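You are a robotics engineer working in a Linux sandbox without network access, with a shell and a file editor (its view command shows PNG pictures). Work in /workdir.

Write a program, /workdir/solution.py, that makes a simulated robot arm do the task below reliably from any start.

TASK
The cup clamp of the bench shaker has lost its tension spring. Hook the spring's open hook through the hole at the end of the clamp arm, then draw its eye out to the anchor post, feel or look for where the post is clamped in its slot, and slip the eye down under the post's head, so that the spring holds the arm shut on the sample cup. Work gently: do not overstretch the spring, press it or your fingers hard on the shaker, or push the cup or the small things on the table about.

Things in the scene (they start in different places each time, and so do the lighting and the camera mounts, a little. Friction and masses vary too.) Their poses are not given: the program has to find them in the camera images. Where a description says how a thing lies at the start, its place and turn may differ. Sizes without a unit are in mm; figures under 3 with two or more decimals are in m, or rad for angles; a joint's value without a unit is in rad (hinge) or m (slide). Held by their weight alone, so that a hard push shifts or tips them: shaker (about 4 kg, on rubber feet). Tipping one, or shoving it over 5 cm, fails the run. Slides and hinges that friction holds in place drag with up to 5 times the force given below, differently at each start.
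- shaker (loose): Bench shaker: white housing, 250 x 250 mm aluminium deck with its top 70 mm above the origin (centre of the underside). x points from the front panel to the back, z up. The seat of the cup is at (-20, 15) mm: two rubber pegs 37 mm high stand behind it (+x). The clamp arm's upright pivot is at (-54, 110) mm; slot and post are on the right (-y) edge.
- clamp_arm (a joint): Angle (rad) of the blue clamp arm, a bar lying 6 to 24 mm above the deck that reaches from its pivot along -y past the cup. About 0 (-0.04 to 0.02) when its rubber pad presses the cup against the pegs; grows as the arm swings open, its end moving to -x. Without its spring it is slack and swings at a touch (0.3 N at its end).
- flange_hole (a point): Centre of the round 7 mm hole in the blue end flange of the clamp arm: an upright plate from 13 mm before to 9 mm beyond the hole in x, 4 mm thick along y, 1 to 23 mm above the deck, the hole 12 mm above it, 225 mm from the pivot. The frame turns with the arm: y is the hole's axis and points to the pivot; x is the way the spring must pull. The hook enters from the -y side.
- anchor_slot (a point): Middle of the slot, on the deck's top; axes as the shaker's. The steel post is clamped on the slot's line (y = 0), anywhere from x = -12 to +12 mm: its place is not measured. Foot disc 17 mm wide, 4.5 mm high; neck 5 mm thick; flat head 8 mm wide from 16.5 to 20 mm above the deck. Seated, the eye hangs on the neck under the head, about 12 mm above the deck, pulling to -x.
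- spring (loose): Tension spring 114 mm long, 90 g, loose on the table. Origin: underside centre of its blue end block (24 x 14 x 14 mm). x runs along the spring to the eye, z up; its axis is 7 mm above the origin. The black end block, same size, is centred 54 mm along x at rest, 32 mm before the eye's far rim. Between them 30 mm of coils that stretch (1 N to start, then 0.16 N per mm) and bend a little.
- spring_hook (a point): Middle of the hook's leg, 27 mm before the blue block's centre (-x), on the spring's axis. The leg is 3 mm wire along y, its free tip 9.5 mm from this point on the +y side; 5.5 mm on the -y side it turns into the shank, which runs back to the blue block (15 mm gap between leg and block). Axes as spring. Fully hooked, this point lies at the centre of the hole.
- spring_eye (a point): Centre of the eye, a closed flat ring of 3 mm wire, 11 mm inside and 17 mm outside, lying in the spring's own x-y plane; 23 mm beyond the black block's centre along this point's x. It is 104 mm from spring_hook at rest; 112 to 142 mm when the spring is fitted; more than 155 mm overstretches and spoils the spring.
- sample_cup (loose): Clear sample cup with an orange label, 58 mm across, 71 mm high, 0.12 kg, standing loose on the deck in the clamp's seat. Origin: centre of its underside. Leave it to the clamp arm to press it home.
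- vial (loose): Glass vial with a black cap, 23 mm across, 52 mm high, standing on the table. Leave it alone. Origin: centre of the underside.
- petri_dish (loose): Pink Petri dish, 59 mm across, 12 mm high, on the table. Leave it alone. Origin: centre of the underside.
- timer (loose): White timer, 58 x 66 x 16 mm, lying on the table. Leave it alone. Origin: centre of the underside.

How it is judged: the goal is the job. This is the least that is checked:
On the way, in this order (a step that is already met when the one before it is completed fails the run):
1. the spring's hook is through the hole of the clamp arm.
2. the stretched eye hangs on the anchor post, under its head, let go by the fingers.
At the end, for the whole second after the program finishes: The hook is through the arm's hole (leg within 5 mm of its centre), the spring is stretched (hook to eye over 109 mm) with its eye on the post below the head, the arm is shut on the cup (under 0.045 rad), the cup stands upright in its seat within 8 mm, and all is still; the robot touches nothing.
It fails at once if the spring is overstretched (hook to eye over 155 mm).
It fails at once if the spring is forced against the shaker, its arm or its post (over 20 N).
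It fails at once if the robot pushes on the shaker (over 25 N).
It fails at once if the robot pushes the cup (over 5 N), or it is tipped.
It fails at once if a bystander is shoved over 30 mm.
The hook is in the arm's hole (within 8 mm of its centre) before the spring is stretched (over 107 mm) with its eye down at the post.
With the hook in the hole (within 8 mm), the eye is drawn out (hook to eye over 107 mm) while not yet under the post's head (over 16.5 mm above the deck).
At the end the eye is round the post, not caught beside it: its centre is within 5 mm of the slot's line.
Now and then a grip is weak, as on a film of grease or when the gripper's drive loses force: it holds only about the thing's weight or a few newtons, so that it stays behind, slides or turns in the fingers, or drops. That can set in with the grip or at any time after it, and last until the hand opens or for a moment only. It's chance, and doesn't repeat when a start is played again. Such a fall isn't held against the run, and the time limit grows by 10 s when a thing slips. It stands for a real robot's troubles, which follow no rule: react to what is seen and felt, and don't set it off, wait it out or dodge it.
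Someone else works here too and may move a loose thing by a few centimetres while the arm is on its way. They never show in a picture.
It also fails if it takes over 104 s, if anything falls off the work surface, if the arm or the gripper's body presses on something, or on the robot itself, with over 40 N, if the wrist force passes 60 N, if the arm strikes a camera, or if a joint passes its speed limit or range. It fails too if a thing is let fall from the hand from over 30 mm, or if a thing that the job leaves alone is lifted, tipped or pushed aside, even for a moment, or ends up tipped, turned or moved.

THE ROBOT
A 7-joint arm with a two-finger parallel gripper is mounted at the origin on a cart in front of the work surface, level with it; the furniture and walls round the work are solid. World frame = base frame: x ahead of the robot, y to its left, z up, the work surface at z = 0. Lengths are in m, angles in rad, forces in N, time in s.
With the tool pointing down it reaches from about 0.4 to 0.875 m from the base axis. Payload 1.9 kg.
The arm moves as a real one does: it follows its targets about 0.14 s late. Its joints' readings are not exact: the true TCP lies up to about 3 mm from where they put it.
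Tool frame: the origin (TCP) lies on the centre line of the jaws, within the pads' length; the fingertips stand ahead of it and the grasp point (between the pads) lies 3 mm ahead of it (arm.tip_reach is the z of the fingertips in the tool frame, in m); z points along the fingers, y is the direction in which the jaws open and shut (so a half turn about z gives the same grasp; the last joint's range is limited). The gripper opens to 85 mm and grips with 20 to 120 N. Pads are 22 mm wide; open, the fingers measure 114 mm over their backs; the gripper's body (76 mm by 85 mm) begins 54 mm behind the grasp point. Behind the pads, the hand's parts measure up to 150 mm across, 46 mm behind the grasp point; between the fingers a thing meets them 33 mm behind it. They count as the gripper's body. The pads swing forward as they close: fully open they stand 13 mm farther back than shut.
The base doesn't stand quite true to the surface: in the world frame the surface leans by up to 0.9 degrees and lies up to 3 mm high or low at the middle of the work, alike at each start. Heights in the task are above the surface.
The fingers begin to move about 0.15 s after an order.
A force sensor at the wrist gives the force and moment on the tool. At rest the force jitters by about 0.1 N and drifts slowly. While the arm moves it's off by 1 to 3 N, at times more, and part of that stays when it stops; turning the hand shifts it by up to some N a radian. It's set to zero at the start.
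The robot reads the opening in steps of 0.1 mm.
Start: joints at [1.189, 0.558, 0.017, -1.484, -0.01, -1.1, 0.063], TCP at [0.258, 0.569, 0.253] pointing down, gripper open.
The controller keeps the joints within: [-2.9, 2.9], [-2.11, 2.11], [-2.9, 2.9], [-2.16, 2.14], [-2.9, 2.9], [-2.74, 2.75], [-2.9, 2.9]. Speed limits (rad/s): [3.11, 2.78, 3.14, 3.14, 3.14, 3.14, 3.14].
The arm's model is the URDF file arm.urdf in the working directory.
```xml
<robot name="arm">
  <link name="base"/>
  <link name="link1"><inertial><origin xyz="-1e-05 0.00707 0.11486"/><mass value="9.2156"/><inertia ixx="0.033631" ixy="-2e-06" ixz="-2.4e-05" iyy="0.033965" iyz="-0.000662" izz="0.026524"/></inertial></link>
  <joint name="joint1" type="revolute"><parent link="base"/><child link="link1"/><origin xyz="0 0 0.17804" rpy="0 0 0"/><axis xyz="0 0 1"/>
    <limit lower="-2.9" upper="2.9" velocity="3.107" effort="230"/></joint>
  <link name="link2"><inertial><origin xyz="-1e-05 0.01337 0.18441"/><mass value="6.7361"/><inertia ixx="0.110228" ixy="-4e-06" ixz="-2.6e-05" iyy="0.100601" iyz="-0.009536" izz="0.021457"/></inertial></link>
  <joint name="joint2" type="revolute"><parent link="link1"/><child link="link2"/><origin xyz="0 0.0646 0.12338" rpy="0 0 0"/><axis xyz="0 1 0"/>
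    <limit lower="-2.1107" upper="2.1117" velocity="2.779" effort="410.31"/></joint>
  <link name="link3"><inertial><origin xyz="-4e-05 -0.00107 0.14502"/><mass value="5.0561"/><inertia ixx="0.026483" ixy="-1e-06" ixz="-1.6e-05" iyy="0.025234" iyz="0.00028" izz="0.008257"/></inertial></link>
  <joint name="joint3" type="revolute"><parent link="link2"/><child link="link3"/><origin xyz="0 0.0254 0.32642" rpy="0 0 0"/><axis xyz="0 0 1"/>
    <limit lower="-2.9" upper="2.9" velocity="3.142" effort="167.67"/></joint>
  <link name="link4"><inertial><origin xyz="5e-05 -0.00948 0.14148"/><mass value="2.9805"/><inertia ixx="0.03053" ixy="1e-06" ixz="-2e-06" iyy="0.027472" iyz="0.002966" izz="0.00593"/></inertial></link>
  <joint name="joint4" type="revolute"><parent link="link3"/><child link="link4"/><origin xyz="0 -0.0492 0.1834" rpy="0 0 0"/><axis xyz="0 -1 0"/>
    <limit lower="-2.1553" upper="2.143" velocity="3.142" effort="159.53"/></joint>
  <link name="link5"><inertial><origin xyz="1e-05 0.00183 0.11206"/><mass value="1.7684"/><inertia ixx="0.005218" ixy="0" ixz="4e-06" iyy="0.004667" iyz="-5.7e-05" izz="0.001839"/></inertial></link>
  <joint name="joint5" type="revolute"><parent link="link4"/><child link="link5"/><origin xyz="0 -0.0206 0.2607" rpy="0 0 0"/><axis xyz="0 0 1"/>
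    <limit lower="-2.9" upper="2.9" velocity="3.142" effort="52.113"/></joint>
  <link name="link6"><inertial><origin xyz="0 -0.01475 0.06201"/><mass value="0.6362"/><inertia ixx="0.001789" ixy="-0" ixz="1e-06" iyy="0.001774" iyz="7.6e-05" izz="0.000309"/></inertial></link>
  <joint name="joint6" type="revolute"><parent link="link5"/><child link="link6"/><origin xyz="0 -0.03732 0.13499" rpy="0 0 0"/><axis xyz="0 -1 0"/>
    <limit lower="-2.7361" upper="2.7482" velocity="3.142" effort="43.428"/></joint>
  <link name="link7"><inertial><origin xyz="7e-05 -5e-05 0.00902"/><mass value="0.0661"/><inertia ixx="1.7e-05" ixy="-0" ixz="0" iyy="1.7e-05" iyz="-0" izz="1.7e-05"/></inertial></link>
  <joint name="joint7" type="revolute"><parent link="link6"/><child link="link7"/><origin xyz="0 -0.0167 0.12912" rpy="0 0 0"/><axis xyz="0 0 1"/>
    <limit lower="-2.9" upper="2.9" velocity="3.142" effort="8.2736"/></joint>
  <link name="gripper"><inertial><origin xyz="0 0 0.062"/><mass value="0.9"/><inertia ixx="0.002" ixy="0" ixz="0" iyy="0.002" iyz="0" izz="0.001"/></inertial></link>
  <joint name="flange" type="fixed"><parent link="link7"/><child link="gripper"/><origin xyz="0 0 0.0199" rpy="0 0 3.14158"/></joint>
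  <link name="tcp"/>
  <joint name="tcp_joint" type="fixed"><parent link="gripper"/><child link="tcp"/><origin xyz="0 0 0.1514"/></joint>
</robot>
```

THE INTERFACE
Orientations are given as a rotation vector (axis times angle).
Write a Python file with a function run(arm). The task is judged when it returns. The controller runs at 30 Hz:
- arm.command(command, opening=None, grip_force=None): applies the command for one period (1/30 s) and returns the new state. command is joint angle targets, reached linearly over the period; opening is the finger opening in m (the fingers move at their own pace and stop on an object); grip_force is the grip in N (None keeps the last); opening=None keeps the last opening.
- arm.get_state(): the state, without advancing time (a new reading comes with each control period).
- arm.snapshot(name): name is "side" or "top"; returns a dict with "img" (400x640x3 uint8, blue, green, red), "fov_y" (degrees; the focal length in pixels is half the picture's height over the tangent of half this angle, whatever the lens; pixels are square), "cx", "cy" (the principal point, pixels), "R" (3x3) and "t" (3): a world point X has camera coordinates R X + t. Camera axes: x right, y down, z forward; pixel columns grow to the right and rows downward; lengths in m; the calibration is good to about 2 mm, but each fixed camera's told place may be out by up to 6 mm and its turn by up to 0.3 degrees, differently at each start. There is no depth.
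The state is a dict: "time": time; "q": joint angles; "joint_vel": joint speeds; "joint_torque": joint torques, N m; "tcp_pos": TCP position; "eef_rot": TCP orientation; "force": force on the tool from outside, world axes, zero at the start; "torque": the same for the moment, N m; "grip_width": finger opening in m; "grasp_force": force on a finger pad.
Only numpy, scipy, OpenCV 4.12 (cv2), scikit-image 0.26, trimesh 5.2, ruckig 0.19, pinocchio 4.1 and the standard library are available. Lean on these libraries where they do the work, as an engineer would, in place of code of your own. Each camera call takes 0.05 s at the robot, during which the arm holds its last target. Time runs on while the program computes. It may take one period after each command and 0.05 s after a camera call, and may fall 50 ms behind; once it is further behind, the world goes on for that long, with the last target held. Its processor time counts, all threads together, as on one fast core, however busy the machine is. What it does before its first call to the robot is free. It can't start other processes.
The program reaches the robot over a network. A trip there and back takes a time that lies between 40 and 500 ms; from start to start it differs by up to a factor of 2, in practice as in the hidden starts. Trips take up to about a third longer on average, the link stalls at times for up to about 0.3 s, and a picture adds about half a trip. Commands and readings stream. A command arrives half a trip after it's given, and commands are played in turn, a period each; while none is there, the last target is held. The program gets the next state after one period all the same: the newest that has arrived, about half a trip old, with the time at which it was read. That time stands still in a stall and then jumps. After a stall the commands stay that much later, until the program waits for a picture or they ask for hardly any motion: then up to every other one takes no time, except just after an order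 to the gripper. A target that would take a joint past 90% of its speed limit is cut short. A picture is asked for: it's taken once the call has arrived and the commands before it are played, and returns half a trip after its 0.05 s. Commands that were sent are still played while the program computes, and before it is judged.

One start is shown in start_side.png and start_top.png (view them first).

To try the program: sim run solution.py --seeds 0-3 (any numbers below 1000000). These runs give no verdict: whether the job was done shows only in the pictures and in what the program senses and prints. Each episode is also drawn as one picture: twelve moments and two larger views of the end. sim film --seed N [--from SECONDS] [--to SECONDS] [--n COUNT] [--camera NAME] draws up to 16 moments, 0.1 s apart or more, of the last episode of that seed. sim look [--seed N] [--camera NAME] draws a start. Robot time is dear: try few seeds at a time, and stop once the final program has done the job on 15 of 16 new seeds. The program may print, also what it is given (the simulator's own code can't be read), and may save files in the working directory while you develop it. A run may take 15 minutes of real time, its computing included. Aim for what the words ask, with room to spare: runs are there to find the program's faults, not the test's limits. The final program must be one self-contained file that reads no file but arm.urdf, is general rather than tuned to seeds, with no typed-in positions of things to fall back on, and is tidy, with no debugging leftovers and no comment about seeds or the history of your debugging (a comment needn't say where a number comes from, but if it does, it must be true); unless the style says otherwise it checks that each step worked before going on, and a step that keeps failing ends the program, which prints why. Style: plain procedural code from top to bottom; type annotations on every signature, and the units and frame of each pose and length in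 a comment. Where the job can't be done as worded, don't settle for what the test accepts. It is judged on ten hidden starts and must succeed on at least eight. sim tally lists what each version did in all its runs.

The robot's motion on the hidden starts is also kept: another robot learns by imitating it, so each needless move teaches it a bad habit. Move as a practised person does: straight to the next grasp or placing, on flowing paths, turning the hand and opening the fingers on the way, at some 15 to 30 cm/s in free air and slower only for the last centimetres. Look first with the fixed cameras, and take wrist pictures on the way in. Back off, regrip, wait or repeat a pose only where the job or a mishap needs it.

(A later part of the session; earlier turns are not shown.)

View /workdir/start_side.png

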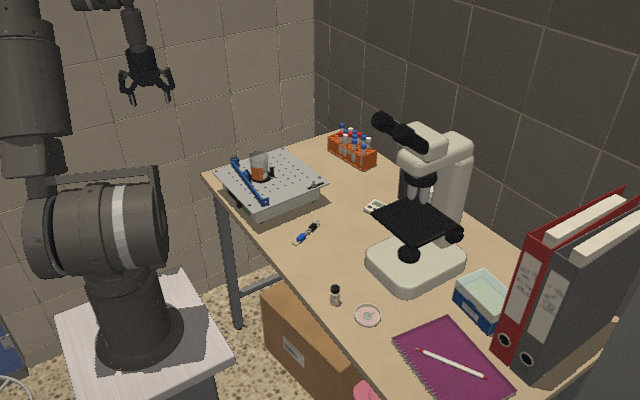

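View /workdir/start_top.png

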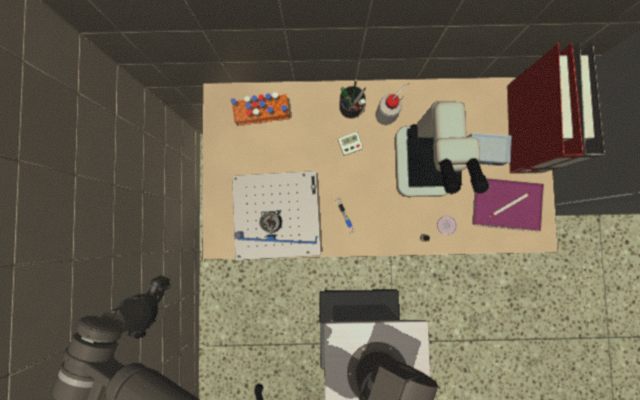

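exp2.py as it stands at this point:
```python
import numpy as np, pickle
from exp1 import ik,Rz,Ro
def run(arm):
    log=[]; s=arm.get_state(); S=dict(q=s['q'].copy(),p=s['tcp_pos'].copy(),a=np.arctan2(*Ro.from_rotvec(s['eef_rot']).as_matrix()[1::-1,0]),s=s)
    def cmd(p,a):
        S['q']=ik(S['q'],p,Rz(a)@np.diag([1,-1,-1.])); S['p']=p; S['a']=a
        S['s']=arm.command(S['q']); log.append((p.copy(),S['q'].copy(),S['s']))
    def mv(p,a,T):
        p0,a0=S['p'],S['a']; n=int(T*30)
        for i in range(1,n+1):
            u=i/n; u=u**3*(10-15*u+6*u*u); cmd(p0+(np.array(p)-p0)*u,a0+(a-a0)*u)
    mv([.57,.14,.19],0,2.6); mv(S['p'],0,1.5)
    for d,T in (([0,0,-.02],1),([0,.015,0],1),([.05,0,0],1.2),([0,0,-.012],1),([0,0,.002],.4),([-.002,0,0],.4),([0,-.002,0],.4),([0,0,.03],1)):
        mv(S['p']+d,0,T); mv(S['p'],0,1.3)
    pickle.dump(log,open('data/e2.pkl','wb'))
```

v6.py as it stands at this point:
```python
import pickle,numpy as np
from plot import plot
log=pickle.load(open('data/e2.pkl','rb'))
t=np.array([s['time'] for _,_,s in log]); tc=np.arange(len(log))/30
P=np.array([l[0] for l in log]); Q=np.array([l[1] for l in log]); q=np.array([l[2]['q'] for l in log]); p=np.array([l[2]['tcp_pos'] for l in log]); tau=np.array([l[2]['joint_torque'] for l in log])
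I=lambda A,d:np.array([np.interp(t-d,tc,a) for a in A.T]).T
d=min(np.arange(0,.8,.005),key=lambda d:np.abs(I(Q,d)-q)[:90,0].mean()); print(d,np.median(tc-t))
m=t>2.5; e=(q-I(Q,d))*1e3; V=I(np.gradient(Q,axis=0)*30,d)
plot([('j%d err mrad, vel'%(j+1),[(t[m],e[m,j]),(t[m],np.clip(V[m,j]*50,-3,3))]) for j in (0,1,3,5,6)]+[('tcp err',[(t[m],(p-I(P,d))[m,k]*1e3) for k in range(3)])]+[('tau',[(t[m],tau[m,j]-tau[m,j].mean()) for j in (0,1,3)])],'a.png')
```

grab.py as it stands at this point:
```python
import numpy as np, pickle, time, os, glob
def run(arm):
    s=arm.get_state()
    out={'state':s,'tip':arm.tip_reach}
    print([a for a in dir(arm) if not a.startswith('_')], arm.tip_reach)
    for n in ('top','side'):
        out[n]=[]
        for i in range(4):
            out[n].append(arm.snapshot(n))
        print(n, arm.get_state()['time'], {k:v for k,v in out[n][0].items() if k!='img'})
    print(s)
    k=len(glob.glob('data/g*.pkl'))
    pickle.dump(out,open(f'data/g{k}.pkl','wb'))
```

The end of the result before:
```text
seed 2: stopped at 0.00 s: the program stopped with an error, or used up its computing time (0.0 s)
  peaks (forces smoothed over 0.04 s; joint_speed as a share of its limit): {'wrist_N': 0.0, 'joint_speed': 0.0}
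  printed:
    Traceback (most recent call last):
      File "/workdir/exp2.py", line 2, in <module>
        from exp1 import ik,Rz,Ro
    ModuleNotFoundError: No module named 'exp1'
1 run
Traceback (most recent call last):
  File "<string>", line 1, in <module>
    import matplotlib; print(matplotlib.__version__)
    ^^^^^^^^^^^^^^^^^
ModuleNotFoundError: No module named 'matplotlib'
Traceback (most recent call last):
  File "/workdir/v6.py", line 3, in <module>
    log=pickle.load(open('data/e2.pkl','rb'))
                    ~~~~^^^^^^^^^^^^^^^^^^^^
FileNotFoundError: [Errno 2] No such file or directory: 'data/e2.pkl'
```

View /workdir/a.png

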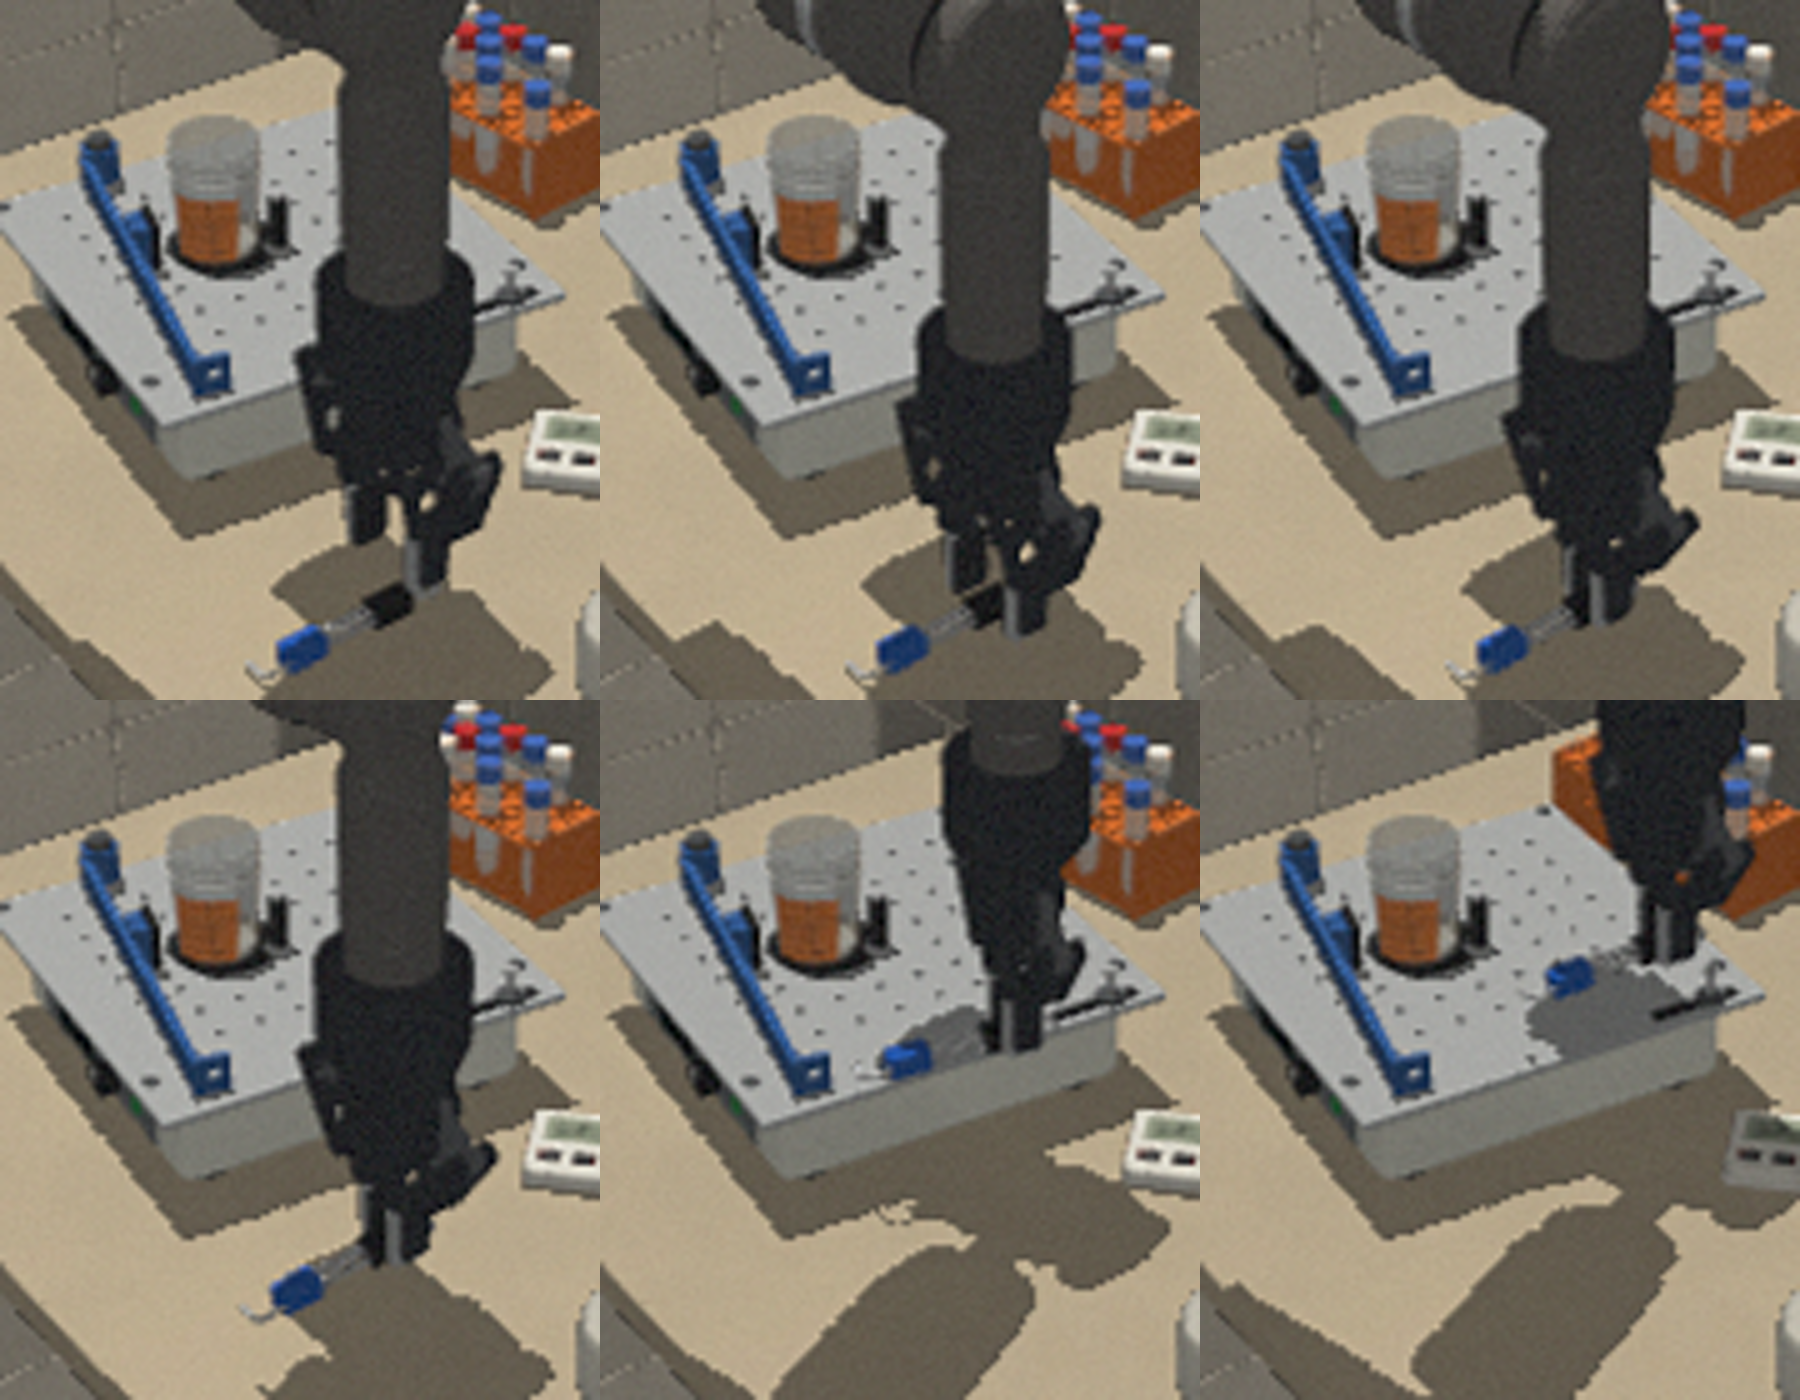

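```bash
cd /workdir; (sed -n '1,13p' exp1.py; sed -n '3,$p' exp2.py) > e.py; mv e.py exp2.py; sim run exp2.py --seeds 2; python v6.py
```

View /workdir/a.png

```text
seed 2: ran (22.28 s)
  peaks (forces smoothed over 0.04 s; joint_speed as a share of its limit): {'wrist_N': 0.66, 'joint_speed': 0.21}
seed 2 drawn, picture: /workdir/pics/film_7_2.png
1 run
0.35000000000000003 0.025033333333333463
```

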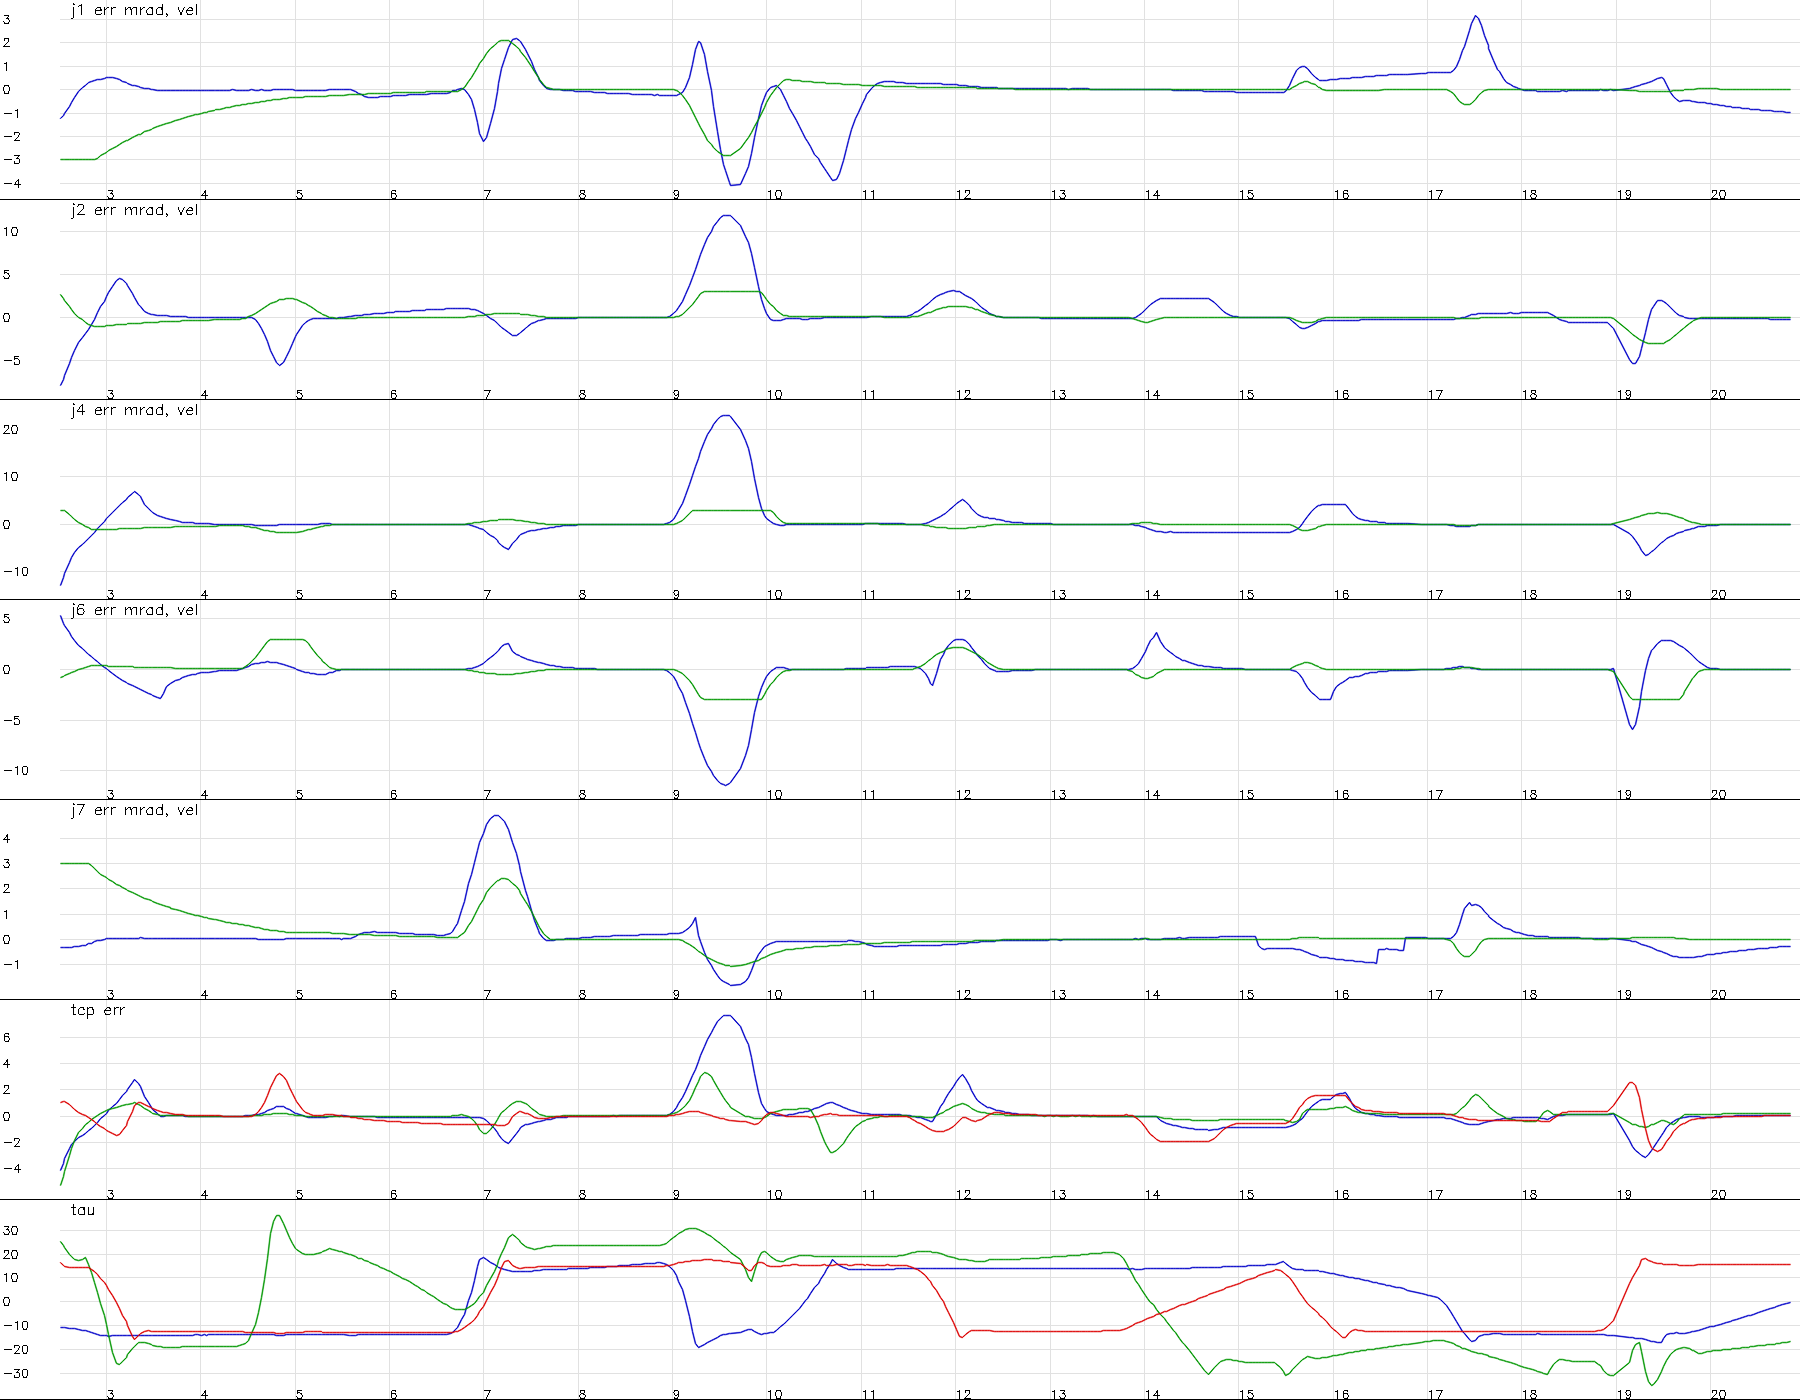

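```bash
cd /workdir; cat > v7.py <<'E'
import pickle,cv2,numpy as np
log,pics=pickle.load(open('data/e1.pkl','rb'))
def proj(c,X):
    f=200/np.tan(np.radians(c['fov_y']/2)); p=X@c['R'].T+c['t']; return p[...,:2]/p[...,2:]*f+[c['cx'],c['cy']]
S=[]
for p in pics[2:]:
    if p[1]!='side': continue
    u,v=proj(p[2],p[3]['tcp_pos']).round().astype(int)
    im=(255*(p[2]['img'][v-16:v+24,u-30:u+20]/255)**.6).astype(np.uint8)
    S.append(cv2.resize(im,None,fx=12,fy=12,interpolation=cv2.INTER_NEAREST))
cv2.imwrite('a.png',np.vstack([np.hstack(S[:3]),np.hstack(S[3:6])]))
E
python v7.py; for s in 4 5 6 7 8 9 10 11 12 13 14 15; do sim look --seed $s --camera side >/dev/null; cp pics/look_$s*.png data/ls$s.png; done; python -c "
import cv2,numpy as np
S=[cv2.resize(cv2.imread(f'data/ls{s}.png')[120:320,180:405],None,fx=2,fy=2) for s in range(4,16)]
cv2.imwrite('b.png',np.vstack([np.hstack(S[i:i+4]) for i in (0,4,8)]))"
```

View /workdir/a.png

View /workdir/b.png

```text
cp: cannot stat 'pics/look_4*.png': No such file or directory
cp: cannot stat 'pics/look_5*.png': No such file or directory
cp: cannot stat 'pics/look_6*.png': No such file or directory
cp: cannot stat 'pics/look_7*.png': No such file or directory
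cp: cannot stat 'pics/look_8*.png': No such file or directory
cp: cannot stat 'pics/look_9*.png': No such file or directory
cp: cannot stat 'pics/look_10*.png': No such file or directory
cp: cannot stat 'pics/look_11*.png': No such file or directory
cp: cannot stat 'pics/look_12*.png': No such file or directory
cp: cannot stat 'pics/look_13*.png': No such file or directory
cp: cannot stat 'pics/look_14*.png': No such file or directory
cp: cannot stat 'pics/look_15*.png': No such file or directory
[ WARN:0@0.012] global loadsave.cpp:275 findDecoder imread_('data/ls4.png'): can't open/read file: check file path/integrity
Traceback (most recent call last):
  File "<string>", line 3, in <module>
    S=[cv2.resize(cv2.imread(f'data/ls{s}.png')[120:320,180:405],None,fx=2,fy=2) for s in range(4,16)]
                  ~~~~~~~~~~~~~~~~~~~~~~~~~~~~~^^^^^^^^^^^^^^^^^
TypeError: 'NoneType' object is not subscriptable
```

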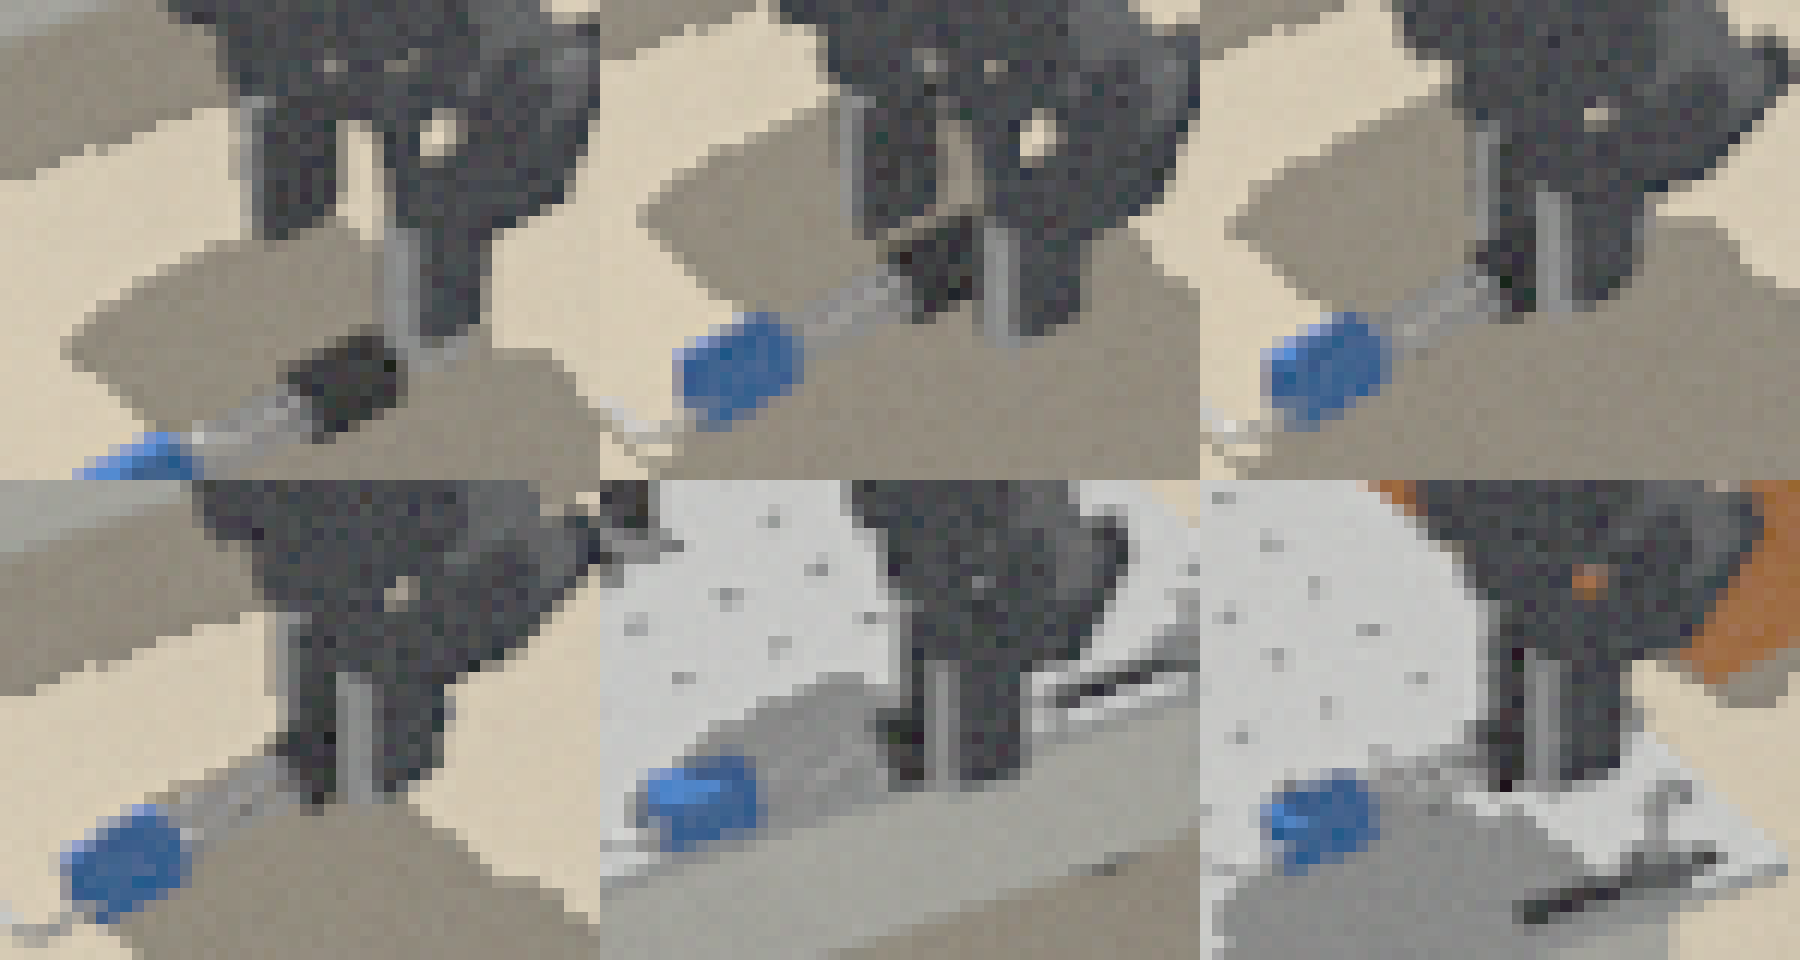

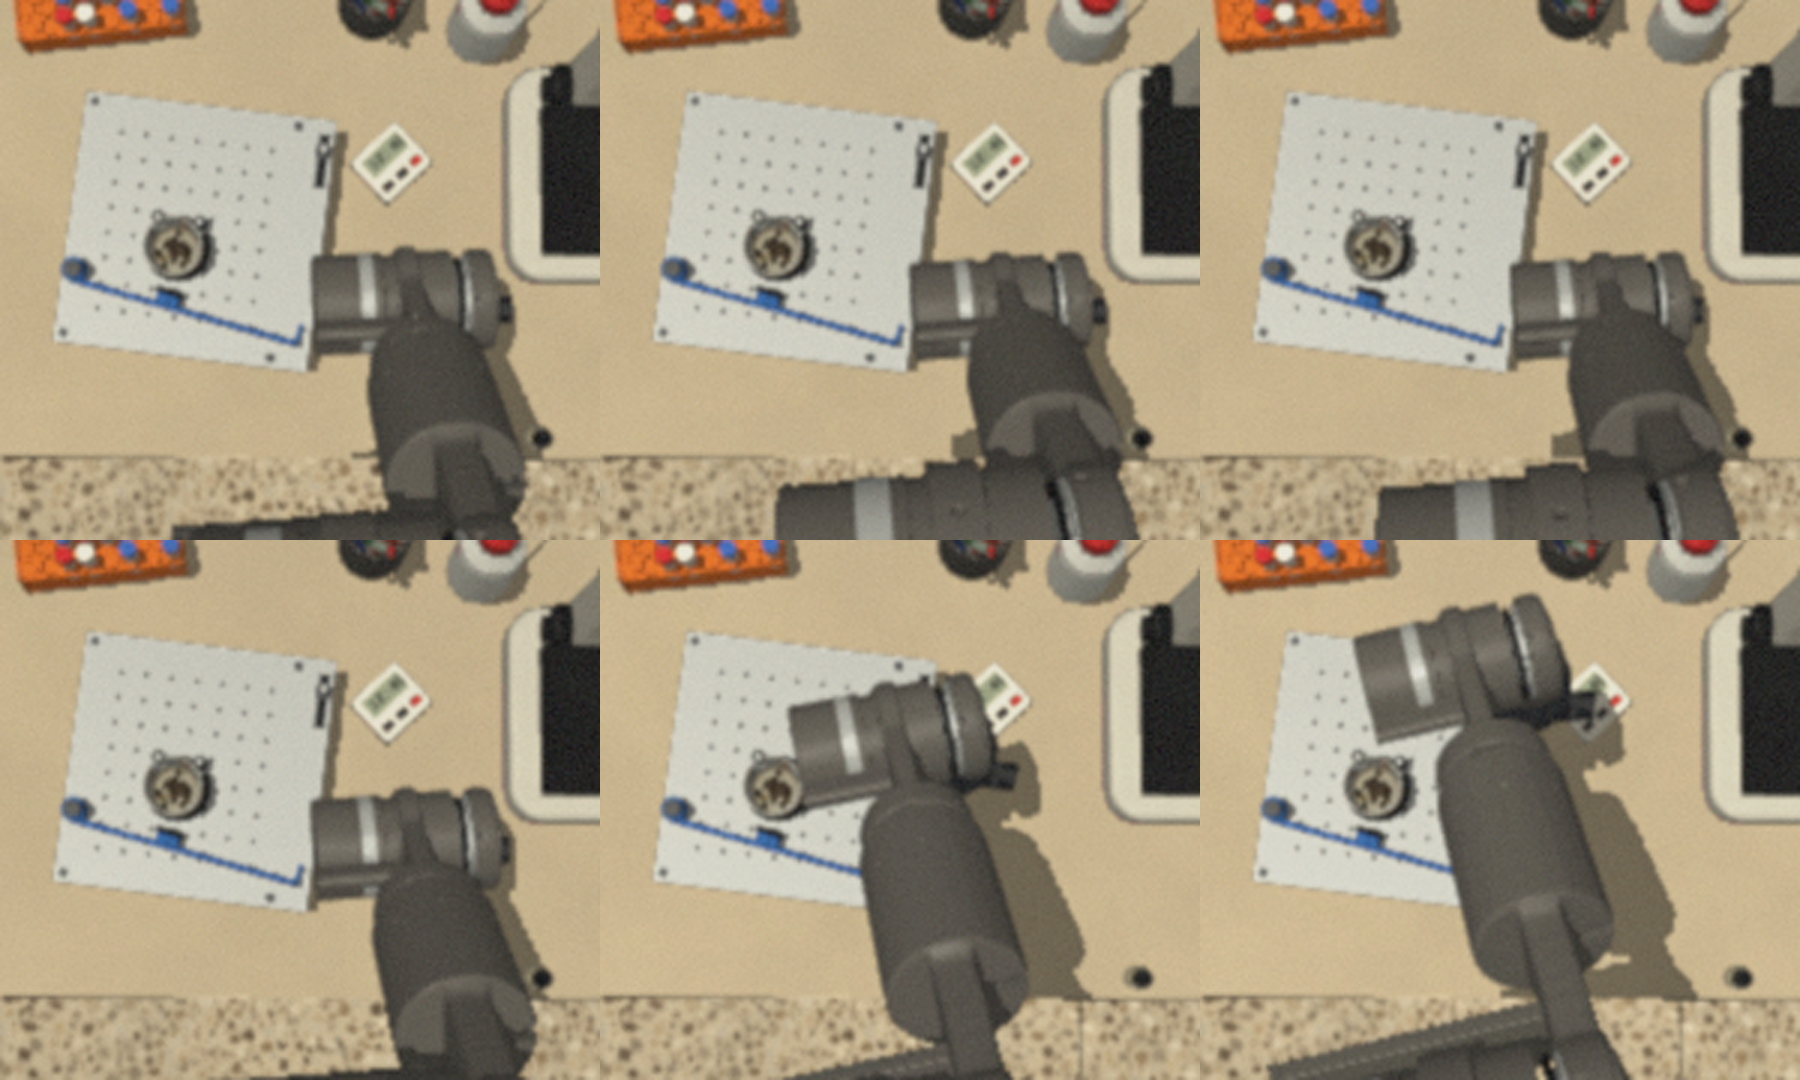

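```bash
cd /workdir; cat > grab.py <<'E'
import pickle
def run(arm):
    out={n:[arm.snapshot(n)] for n in ('top','side')}
    k='%05d'%(abs(out['top'][0]['t'][0])*1e7%1e5); print(k, arm.get_state()['time'])
    pickle.dump(out,open(f'data/g{k}.pkl','wb'))
E
sim run grab.py --seeds 4-23 | grep -E '^    [0-9]' | tr '\n' ';'; python -c "
import cv2,numpy as np,glob,pickle
F=sorted(glob.glob('data/g?????.pkl'))
for n,o,sl in (('side','a',np.s_[120:320,190:400]),('top','b',np.s_[100:280,200:450])):
  S=[cv2.resize(pickle.load(open(f,'rb'))[n][0]['img'][sl],(380,330)) for f in F]
  cv2.imwrite(o+'.png',np.vstack([np.hstack(S[i:i+5]) for i in (0,5,10,15)]))"
```

View /workdir/a.png

View /workdir/b.png

```text
    86838 0.5667;    76818 0.825;    73778 0.6083;    35939 0.55;    43839 0.425;    10963 0.5167;    46396 0.5833;    65805 0.4167;    10082 0.4667;    85429 0.4417;    76370 0.525;    13938 0.4833;    21132 0.5333;    48364 0.65;    89799 0.4917;    02200 0.6167;    73461 0.6583;    83864 0.3917;    47034 0.5083;    37122 0.5333;
```

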